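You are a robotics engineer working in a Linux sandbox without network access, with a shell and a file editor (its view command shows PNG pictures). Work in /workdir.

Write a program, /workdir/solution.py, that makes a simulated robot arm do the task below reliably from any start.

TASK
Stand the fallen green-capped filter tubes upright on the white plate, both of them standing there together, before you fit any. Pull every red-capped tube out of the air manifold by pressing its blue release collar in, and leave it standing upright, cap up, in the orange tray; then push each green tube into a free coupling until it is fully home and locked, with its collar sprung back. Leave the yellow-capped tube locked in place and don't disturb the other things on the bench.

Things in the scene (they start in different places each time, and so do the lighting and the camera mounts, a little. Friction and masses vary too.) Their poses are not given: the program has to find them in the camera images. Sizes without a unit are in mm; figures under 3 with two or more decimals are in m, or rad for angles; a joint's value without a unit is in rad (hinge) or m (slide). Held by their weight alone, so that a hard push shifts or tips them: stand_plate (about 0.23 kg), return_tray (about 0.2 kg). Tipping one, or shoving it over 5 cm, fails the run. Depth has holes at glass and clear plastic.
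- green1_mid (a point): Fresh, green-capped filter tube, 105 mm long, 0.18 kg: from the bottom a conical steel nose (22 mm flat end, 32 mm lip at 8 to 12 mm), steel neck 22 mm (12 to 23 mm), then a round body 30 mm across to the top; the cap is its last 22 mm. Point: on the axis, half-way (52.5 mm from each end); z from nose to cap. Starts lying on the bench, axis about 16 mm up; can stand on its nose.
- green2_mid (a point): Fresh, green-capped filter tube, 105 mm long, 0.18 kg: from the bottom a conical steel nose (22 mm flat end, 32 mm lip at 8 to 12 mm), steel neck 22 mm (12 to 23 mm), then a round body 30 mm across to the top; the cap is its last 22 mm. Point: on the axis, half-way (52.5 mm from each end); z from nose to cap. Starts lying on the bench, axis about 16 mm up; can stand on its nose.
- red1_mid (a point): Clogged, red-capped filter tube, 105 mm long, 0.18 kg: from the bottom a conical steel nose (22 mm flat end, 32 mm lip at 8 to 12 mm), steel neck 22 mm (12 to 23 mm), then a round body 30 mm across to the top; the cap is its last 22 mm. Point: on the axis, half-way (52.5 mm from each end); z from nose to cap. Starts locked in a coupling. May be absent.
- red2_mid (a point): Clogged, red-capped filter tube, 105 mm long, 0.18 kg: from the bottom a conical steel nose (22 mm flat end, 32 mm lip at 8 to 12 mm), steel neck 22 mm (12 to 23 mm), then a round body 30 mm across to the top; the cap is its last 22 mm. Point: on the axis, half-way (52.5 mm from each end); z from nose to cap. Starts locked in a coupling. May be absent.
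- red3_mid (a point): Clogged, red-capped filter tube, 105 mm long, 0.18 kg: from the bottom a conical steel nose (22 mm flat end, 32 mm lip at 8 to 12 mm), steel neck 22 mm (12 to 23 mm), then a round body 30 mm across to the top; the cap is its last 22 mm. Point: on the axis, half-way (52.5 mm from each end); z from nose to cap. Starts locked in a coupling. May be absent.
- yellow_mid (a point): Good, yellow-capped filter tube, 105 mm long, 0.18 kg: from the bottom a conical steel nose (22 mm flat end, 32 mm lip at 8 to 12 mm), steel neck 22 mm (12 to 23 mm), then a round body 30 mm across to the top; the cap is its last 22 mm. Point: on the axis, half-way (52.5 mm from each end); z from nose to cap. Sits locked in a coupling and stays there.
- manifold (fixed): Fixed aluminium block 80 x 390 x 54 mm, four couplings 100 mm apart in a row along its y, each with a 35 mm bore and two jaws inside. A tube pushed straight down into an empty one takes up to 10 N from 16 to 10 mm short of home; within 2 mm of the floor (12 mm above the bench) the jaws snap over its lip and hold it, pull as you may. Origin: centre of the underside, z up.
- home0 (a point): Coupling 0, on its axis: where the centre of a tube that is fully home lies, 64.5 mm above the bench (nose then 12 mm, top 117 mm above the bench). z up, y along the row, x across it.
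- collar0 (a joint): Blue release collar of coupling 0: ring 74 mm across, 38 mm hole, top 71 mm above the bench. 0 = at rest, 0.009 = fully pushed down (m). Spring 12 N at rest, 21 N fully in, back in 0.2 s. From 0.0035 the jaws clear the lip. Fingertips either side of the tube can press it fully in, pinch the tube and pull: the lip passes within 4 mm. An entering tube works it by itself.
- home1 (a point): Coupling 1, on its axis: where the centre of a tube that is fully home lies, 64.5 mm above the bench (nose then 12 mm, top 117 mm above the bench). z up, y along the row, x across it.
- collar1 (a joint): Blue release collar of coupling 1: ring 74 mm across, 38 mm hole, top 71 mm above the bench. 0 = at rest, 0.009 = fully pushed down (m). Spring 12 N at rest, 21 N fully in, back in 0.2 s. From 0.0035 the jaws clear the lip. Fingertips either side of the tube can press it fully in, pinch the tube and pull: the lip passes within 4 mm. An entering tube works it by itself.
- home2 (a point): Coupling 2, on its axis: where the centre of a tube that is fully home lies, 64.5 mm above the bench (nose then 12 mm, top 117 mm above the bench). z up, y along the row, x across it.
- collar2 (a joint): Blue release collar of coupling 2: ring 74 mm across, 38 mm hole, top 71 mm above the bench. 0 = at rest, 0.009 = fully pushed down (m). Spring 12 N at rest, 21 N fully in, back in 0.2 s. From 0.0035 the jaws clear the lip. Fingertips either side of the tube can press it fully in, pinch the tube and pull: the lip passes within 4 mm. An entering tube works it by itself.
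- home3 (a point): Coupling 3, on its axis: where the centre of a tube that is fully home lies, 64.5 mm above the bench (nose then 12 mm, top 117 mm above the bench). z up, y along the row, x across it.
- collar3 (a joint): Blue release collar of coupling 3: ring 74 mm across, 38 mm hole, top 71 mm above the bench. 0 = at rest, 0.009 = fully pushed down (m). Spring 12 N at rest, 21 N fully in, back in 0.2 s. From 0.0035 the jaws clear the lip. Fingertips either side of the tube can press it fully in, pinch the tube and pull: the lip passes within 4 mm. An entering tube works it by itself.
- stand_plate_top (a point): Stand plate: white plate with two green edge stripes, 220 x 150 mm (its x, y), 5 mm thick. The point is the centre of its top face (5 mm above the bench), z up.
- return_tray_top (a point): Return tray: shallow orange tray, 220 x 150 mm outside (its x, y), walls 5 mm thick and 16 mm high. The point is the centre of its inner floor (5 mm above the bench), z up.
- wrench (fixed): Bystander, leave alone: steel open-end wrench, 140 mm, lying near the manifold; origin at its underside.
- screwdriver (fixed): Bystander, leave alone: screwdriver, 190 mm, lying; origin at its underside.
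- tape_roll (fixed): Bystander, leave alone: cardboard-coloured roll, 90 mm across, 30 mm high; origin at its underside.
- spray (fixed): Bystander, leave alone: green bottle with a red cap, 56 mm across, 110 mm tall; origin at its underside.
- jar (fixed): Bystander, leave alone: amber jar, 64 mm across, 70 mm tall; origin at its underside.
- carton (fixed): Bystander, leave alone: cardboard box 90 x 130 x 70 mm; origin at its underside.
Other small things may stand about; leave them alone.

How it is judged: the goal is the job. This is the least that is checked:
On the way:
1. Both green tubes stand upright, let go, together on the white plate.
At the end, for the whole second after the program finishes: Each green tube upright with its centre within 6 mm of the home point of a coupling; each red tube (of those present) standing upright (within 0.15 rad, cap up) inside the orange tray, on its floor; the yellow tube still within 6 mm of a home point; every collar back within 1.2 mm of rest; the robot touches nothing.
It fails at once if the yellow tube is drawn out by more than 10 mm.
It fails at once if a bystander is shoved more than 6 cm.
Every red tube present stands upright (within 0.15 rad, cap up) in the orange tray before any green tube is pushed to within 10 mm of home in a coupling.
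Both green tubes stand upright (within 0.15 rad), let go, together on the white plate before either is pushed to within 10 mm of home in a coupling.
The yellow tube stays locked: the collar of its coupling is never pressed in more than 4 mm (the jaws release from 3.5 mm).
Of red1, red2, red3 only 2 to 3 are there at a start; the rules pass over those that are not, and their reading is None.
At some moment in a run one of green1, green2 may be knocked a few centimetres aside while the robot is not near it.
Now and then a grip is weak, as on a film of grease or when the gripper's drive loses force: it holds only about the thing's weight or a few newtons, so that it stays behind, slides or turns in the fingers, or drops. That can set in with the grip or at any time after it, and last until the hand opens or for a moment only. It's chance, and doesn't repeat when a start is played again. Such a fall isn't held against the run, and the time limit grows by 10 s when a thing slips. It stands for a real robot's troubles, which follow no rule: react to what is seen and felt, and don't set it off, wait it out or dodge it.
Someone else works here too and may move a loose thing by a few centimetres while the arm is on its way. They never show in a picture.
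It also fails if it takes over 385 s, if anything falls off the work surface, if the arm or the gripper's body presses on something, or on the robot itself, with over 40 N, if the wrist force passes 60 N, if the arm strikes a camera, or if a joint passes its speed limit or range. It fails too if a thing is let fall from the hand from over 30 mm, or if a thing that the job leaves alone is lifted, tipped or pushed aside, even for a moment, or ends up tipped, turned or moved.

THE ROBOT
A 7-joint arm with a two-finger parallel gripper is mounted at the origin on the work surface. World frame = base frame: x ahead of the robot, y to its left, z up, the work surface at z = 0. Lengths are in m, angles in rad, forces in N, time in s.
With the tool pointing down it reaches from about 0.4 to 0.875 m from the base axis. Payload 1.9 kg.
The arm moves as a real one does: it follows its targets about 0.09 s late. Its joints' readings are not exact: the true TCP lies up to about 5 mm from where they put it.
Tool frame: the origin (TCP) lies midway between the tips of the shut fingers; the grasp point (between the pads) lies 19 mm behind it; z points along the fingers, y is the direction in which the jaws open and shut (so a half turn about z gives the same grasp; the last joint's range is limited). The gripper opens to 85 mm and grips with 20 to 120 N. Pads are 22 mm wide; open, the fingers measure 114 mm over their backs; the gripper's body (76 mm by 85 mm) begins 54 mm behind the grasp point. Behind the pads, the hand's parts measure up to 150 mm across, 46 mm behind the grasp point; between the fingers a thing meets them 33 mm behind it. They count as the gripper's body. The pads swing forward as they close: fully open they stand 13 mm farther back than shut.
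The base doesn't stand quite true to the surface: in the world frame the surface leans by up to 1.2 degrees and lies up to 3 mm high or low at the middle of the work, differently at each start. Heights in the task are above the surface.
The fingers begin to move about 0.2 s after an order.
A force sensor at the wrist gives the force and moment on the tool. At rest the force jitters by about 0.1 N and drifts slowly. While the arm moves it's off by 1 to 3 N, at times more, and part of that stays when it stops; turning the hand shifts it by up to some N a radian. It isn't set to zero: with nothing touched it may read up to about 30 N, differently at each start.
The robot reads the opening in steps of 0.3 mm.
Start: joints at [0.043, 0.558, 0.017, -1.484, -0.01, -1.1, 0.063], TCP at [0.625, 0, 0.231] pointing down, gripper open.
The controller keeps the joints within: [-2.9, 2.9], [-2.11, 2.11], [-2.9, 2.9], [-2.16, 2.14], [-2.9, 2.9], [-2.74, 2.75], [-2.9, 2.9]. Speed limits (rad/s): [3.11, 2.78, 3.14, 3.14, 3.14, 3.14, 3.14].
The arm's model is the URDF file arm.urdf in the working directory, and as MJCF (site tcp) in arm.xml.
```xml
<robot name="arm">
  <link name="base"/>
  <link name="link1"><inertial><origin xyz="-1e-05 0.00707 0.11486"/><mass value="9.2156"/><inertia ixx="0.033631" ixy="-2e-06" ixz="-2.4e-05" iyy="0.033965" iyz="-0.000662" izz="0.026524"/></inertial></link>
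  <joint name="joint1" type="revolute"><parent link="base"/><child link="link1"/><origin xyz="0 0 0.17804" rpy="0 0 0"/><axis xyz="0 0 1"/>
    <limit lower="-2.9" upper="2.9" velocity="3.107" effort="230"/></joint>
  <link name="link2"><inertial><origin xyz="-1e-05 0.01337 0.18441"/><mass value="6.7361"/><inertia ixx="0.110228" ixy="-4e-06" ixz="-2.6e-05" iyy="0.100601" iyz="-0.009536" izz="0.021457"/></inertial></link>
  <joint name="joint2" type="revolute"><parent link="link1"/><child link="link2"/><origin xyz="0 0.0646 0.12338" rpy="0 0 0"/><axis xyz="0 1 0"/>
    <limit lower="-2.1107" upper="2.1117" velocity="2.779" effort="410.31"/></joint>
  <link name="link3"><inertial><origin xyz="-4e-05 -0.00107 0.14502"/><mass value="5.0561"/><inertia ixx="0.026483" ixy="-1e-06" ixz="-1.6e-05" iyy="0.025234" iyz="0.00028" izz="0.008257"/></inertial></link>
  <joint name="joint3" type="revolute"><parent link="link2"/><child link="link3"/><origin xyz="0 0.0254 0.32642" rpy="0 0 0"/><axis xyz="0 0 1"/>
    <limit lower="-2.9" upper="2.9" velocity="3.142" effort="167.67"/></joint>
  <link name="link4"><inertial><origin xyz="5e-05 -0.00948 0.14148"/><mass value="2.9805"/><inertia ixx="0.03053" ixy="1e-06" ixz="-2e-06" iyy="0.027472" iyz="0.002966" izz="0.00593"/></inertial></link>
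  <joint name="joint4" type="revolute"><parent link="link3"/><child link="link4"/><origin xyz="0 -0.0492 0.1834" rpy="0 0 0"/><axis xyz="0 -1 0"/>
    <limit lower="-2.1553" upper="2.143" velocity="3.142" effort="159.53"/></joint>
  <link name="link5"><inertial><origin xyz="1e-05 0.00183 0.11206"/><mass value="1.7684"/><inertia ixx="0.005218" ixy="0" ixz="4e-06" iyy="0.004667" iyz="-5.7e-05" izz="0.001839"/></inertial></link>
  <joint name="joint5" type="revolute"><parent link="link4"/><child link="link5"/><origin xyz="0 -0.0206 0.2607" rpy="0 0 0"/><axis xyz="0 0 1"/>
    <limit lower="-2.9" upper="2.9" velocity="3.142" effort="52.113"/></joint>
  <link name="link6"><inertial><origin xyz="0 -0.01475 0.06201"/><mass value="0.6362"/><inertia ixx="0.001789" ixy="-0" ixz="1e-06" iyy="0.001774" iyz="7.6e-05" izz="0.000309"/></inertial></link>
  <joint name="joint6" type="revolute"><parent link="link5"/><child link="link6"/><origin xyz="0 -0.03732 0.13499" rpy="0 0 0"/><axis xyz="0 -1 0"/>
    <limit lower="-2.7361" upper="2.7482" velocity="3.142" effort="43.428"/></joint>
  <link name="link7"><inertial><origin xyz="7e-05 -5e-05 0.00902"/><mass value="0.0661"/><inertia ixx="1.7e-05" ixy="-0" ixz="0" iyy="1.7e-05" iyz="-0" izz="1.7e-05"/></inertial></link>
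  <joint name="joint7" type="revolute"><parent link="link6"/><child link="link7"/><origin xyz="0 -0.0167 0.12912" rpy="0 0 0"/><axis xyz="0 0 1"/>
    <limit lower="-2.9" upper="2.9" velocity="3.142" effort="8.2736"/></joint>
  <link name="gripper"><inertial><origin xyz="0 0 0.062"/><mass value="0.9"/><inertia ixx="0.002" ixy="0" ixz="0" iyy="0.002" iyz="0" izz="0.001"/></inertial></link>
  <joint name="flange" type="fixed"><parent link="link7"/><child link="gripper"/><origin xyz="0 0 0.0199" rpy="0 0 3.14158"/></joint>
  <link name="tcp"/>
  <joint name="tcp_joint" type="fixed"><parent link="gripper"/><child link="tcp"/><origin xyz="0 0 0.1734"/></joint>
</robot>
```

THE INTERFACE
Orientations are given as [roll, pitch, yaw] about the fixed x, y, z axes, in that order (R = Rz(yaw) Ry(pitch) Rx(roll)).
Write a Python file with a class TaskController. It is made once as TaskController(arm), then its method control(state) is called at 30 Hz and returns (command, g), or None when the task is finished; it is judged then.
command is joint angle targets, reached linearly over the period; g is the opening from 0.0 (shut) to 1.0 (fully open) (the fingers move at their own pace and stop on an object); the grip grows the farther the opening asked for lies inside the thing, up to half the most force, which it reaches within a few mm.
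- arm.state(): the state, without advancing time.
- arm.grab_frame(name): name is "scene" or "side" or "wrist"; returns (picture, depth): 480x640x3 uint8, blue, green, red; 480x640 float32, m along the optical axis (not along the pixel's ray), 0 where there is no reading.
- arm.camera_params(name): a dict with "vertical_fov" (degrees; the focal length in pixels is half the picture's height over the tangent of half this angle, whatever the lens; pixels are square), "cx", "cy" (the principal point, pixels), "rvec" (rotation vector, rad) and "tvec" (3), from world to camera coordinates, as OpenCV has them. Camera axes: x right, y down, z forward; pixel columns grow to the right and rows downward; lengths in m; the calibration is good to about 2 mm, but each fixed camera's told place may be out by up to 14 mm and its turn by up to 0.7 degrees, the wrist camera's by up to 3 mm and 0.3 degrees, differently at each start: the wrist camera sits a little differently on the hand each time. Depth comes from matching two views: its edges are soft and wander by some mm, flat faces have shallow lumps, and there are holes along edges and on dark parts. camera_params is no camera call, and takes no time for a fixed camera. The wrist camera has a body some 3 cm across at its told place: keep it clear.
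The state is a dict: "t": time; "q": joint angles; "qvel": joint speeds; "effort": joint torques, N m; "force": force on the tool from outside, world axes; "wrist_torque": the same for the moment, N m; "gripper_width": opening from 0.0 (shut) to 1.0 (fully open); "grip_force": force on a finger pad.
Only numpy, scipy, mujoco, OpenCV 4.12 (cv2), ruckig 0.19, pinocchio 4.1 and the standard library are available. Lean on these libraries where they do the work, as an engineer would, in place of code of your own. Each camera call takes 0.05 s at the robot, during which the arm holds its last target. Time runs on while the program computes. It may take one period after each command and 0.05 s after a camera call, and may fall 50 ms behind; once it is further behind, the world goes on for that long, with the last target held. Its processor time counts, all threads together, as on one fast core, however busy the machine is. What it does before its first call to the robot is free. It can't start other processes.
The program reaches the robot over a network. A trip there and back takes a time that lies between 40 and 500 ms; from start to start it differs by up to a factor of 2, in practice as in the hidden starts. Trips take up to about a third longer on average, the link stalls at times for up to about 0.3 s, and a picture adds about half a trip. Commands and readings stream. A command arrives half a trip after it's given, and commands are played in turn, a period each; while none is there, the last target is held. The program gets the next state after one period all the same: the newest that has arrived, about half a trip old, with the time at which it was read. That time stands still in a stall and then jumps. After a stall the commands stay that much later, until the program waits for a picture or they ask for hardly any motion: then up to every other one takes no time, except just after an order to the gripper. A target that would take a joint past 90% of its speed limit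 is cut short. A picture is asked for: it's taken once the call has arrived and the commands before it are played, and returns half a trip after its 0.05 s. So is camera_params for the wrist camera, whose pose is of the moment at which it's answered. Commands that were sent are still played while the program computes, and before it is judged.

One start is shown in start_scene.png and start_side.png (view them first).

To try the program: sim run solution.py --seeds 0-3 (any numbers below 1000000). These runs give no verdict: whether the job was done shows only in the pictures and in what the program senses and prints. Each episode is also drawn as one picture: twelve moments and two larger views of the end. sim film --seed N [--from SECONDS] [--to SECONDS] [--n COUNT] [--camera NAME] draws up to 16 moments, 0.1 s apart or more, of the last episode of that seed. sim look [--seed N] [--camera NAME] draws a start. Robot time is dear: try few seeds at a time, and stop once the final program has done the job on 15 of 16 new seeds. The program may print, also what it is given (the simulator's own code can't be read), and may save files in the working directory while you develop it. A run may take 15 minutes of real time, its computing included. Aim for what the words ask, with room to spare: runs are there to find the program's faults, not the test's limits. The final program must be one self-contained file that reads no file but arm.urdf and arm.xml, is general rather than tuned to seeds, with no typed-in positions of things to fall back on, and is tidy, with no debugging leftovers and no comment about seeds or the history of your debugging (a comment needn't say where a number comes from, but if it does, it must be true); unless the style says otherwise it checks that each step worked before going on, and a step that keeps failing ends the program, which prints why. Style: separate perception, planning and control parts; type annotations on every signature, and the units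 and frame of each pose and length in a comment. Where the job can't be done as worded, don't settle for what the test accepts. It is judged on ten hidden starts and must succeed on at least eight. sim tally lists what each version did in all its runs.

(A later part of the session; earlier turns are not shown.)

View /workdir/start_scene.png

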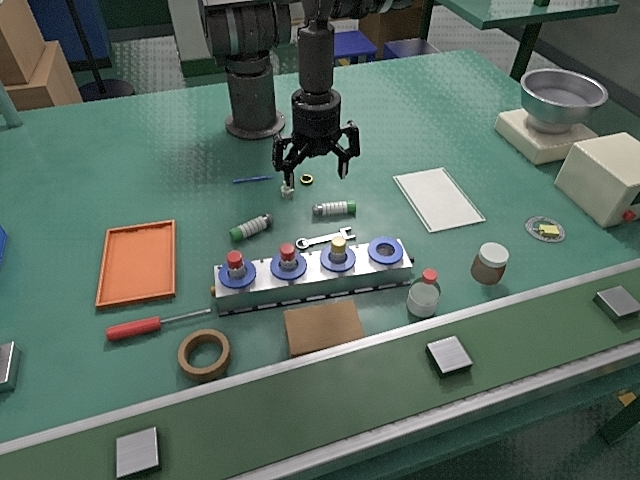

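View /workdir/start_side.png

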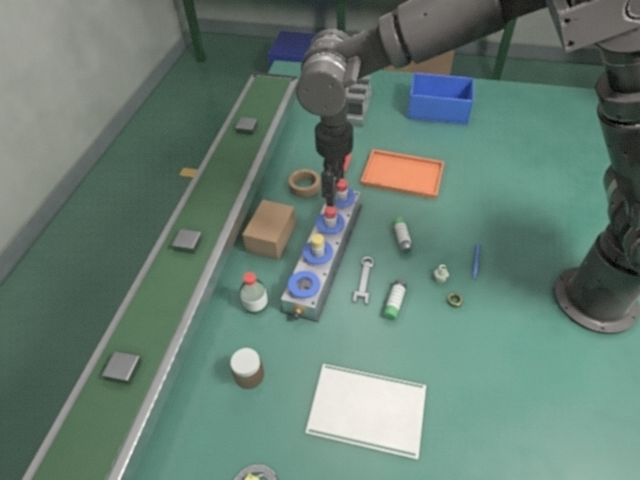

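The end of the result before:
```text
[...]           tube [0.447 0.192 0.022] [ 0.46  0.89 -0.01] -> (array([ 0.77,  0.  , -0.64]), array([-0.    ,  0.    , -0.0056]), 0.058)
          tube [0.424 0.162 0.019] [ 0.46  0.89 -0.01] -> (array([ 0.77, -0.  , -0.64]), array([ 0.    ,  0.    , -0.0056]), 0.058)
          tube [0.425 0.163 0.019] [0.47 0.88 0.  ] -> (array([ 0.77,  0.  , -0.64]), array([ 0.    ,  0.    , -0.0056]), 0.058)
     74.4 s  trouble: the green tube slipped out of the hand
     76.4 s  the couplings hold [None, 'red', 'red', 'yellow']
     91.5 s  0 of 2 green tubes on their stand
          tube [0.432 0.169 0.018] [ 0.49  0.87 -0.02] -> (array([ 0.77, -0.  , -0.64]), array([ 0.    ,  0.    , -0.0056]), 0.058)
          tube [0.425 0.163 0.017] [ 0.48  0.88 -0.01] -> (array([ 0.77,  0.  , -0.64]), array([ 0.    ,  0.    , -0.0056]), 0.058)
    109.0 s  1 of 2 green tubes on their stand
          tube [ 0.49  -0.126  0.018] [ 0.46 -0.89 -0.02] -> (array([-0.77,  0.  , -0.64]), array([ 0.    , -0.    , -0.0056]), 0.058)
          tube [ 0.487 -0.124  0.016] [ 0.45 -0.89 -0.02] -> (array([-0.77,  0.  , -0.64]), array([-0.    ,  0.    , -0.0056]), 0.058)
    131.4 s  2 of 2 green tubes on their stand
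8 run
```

```bash
cd /workdir; python3 -c "
from dev.tools import *
I=[]
for k,a,b in(('30724',69,72.5),('30728',88,92),('30727',108,122),('30725',104,114),('3636',68,78),('4250',86,98),('4549',68,75),('3686',68,77)):
    d=glob.glob('data/r*_'+k)[0];sheet(d,a,b,'t.png',cols=5,s=.55);I.append(cv2.imread('t.png')[:264])
cv2.imwrite('m2.png',np.vstack(I));show(glob.glob('data/r*_4549')[0],69.5,75)
"; sim film --seed 13 --from 71 --to 74.5 --n 12 --camera wrist
```

View /workdir/m2.png

View /workdir/m.png

View /workdir/pics/part_6_13.png

```text
picture: /workdir/pics/part_6_13.png
```

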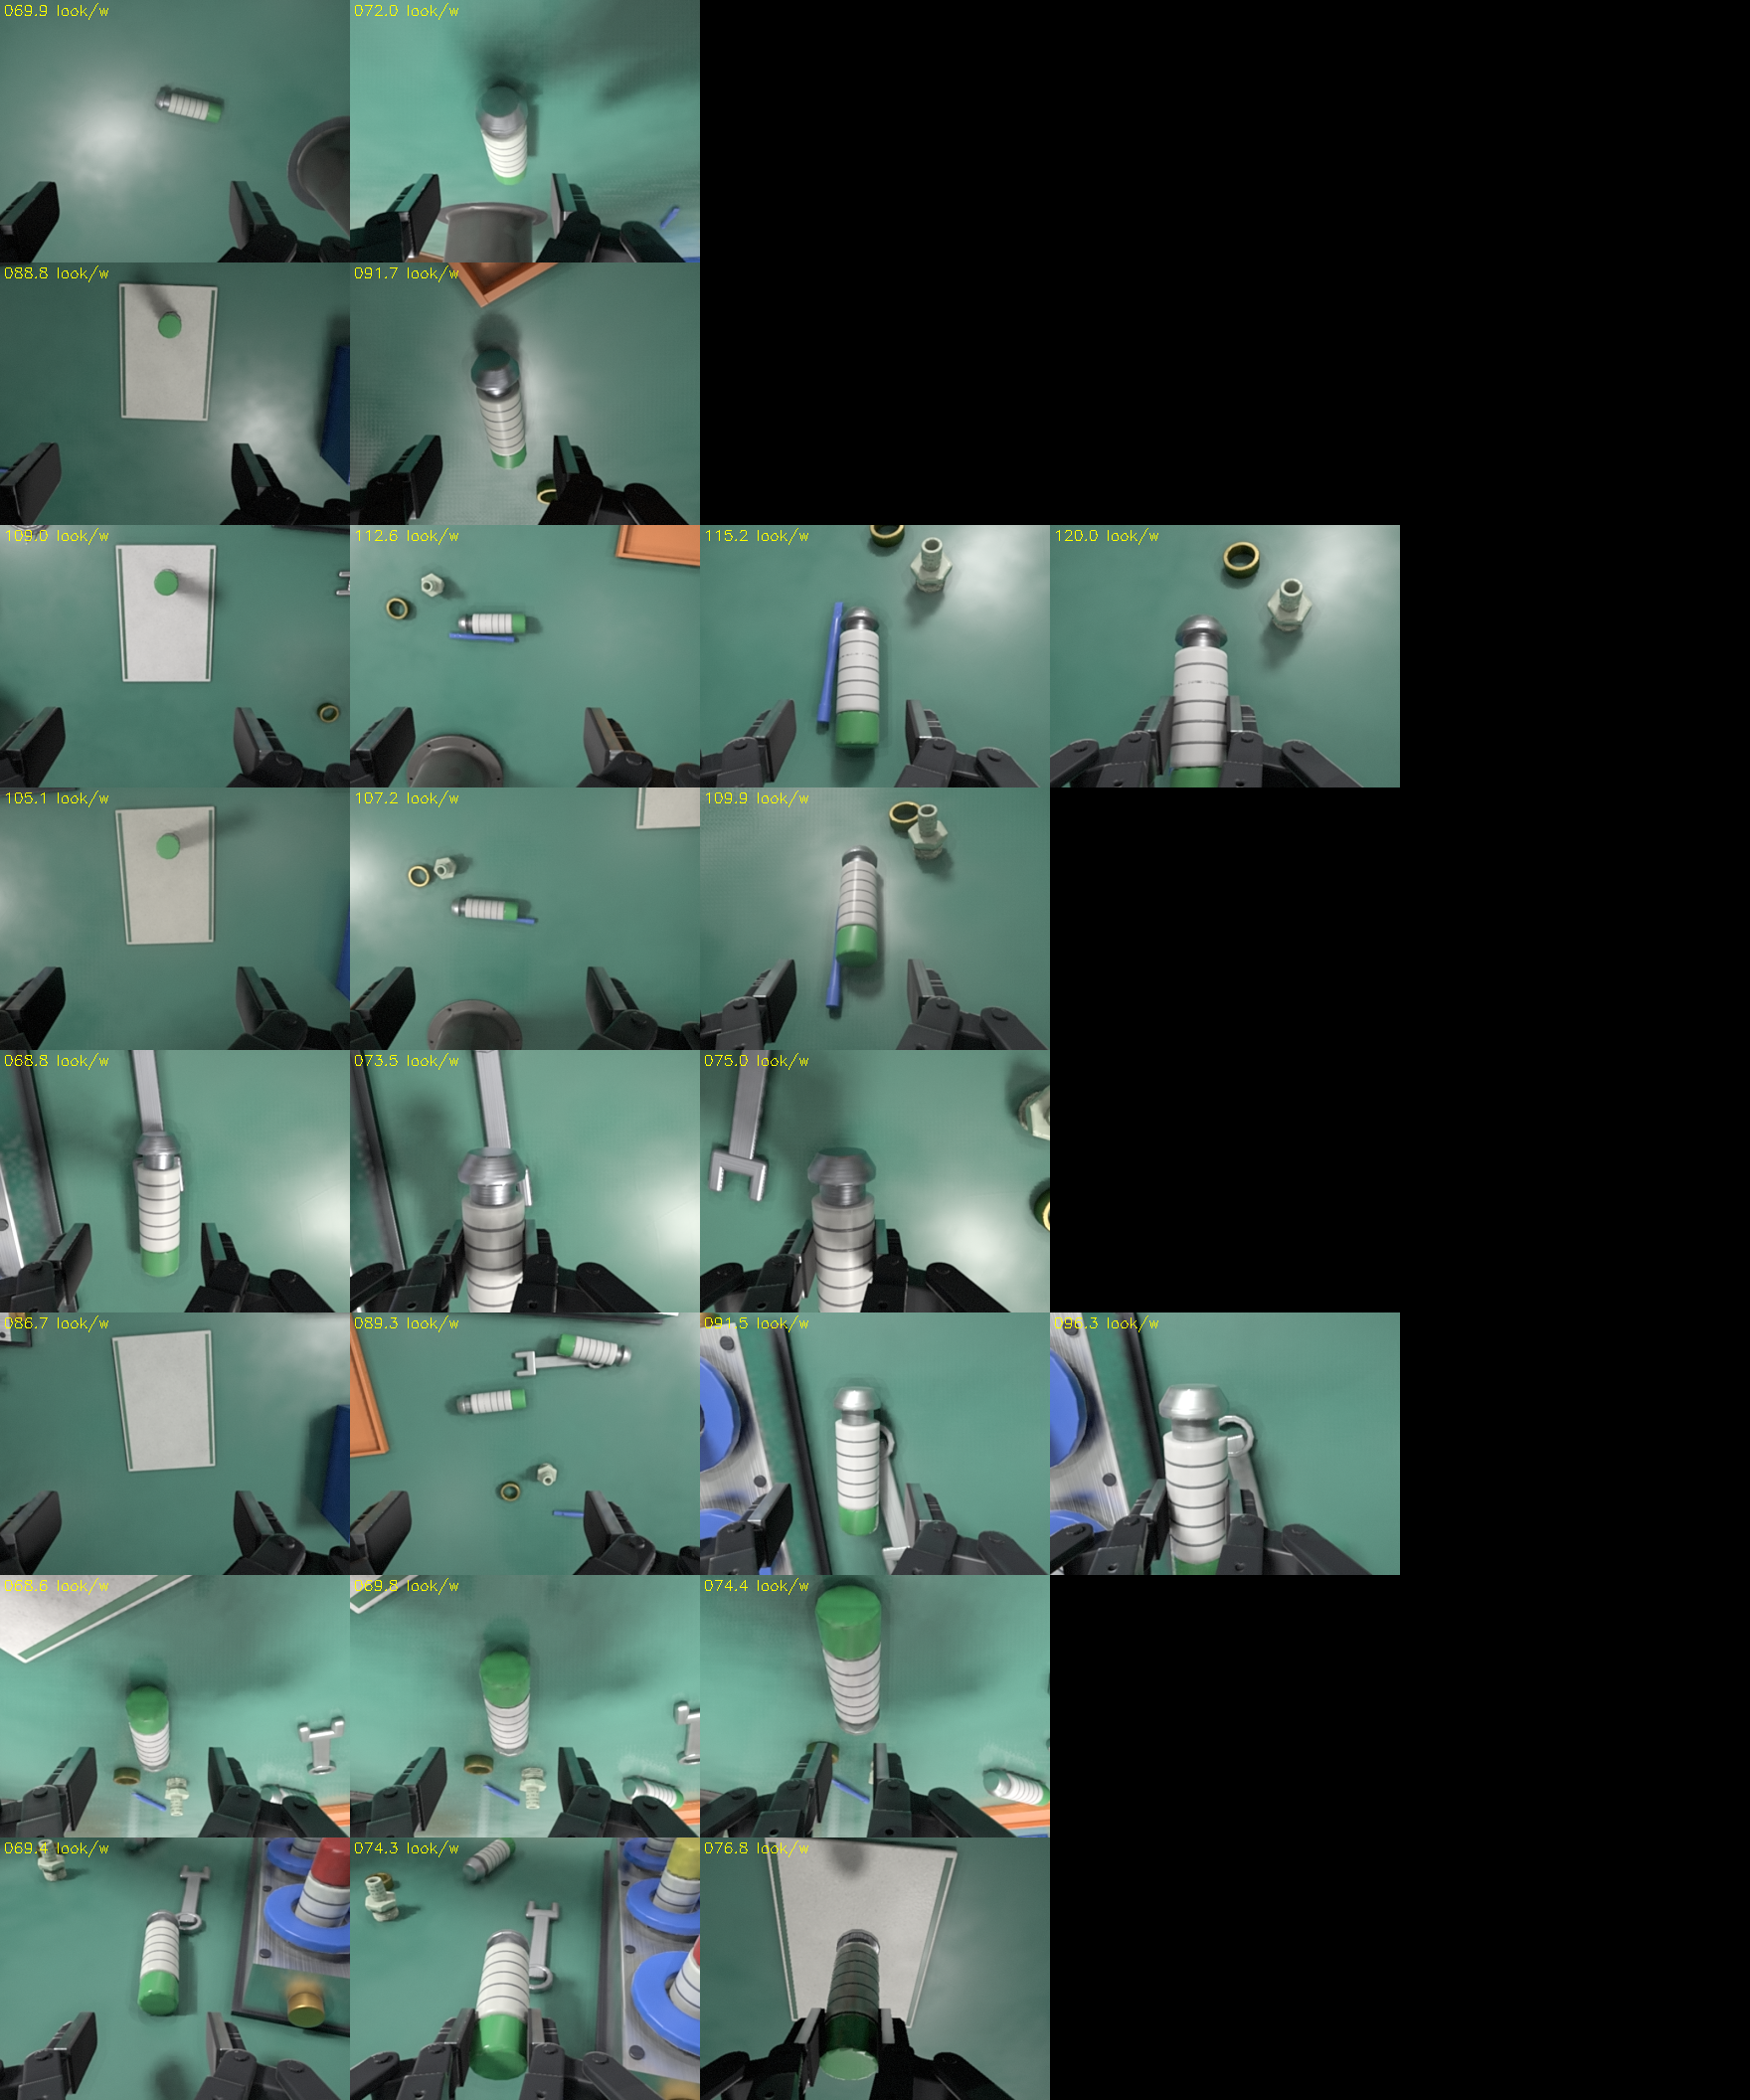

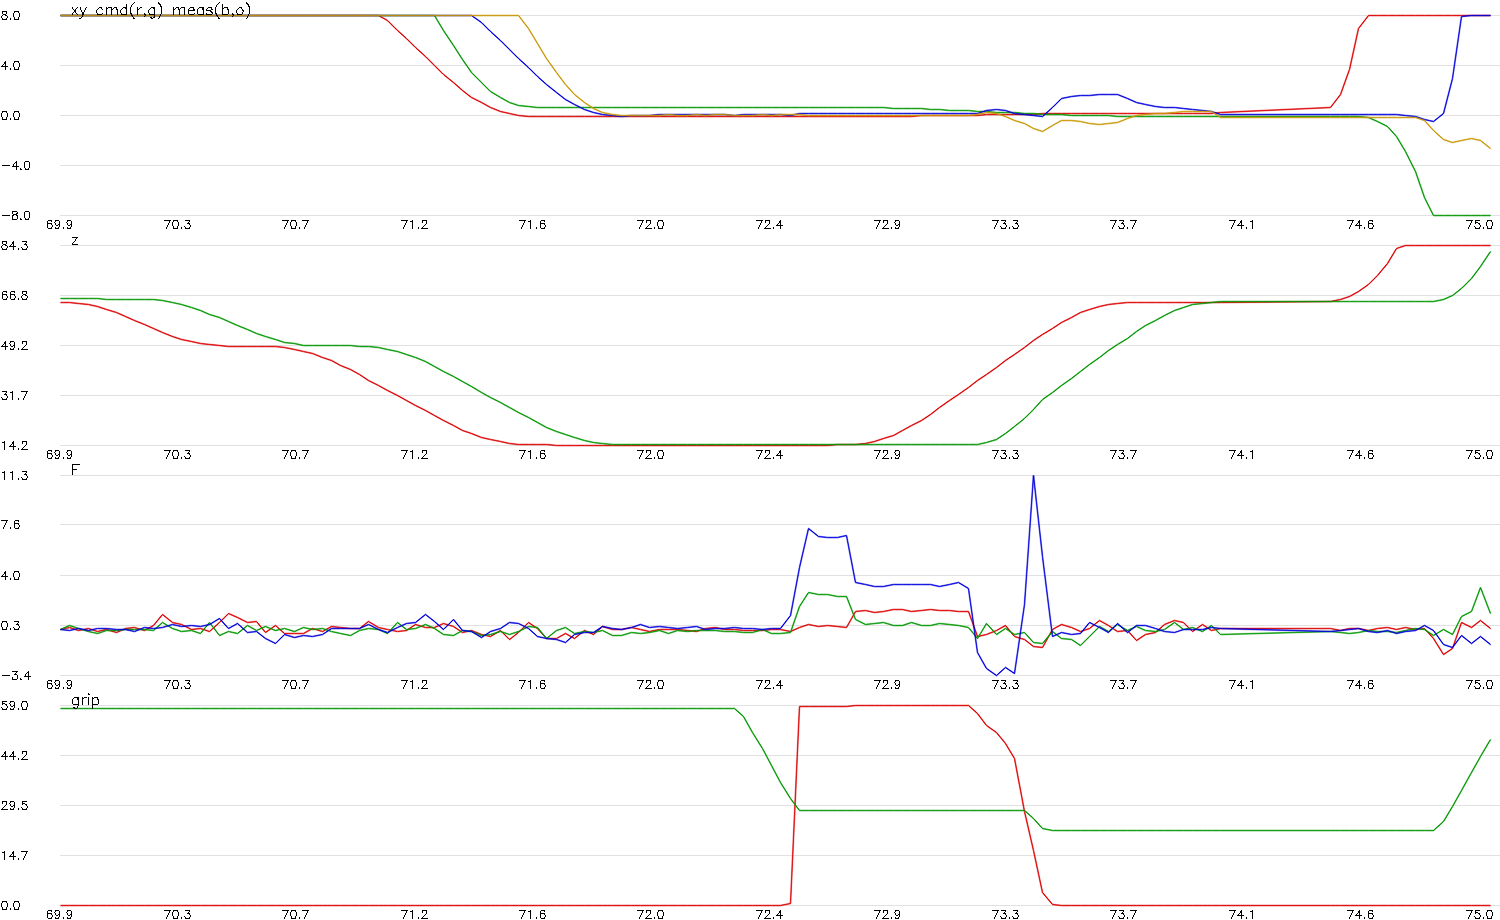

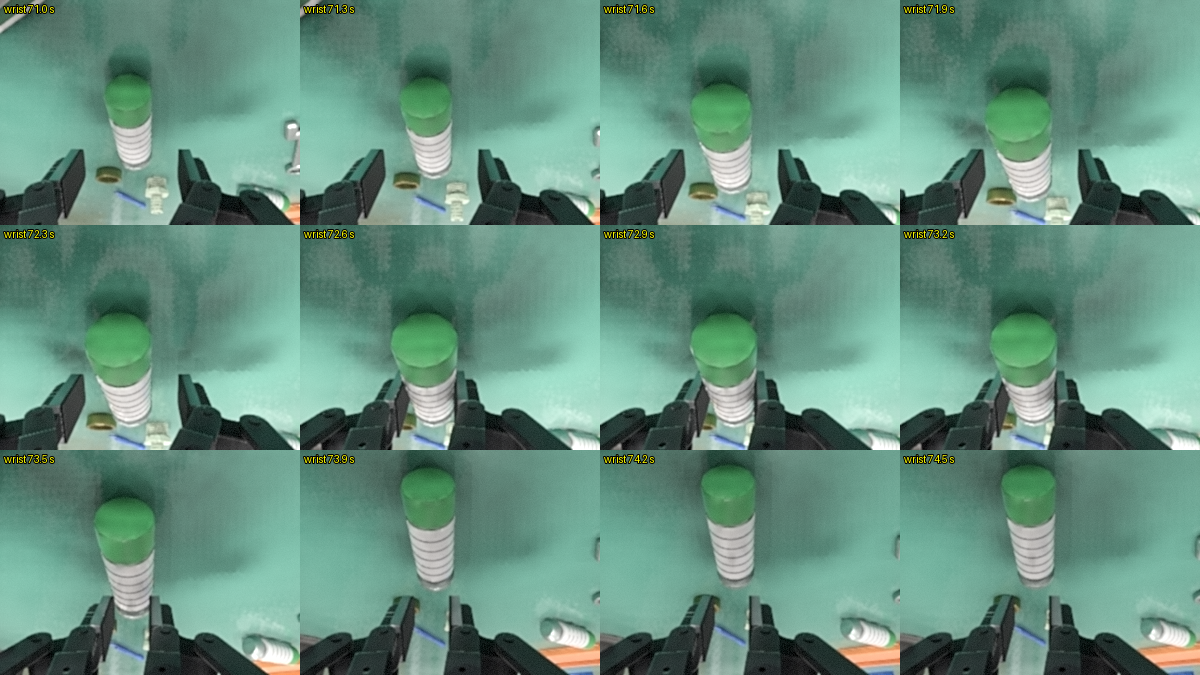

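```bash
cd /workdir; python3 -c "
from dev.tools import *
for k,t in(('30724',72),('30728',91.7)):
    v=load(views(glob.glob('data/r*_'+k)[0],t-.1,t+.1)[0]);print(v.bench)
    raised = morph(v.valid & (v.heights > 0.011), cv2.MORPH_DILATE, 5) | ~v.valid
    for cap in blobs(morph(v.mask('green') & raised, cv2.MORPH_OPEN, 3), 120):print(cap.sum(),v.area(cap&v.valid),np.argwhere(cap).mean(0),fit_fallen_tube(v,'green',cap))
for k,a,b in(('30727',115,120),('30725',109,115),('3636',68,74),('4250',91,97)):
    L=[l for l in log(glob.glob('data/r*_'+k)[0]) if a<l['t']<b];F=np.array([l['force'] for l in L]);F-=F[0]
    print(k,[(tag.split('/')[-2],np.abs(F[[i for i,_ in g]]).max().round(1).item()) for tag,g in itertools.groupby(enumerate(L),key=lambda x:x[1]['tag'])])
"; for a in "2 110 130" "9 105 124" "12 87 105" "10 66 85"; do set -- $a; sim film --seed $1 --from $2 --to $3 --n 2 --camera side; done
```

```text
Bench(up=array([ 0.0188, -0.0101,  0.9998]), offset=0.009017274298456468)
761 0.00016001516072483002 [327.2562 293.8239] None
Bench(up=array([ 0.0007, -0.0019,  1.    ]), offset=0.0018976689174526535)
699 0.00014102016122985775 [357.6452 307.9614] Tube(colour='green', centre=array([0.3389, 0.19  , 0.0171]), axis=array([-0.4094, -0.9122, -0.0191]))
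482 9.429393506871613e-05 [361.2759 272.6722] Tube(colour='green', centre=array([0.3397, 0.1915, 0.0171]), axis=array([-0.4023, -0.9152, -0.0223]))
30727 [('move_straight', 1.5), ('pick_up', 0.5), ('move_fingers', 13.1), ('move_straight', 12.3), ('wrist_view', 3.0), ('travel', 2.4)]
30725 [('travel', 3.5), ('wrist_view', 3.3), ('move_straight', 2.5), ('pick_up', 1.8), ('move_fingers', 13.9), ('move_straight', 14.0), ('wrist_view', 3.2), ('travel', 3.3)]
3636 [('travel', 4.0), ('wrist_view', 3.4), ('move_straight', 3.6), ('pick_up', 3.1), ('move_fingers', 11.6), ('move_straight', 11.5), ('wrist_view', 3.1), ('travel', 2.9)]
4250 [('wrist_view', 0.0), ('move_straight', 1.6), ('pick_up', 1.0), ('move_fingers', 10.4), ('move_straight', 10.2), ('wrist_view', 1.4), ('travel', 1.2)]
picture: /workdir/pics/part_7_2.png
picture: /workdir/pics/part_8_9.png
picture: /workdir/pics/part_9_12.png
picture: /workdir/pics/part_10_10.png
```

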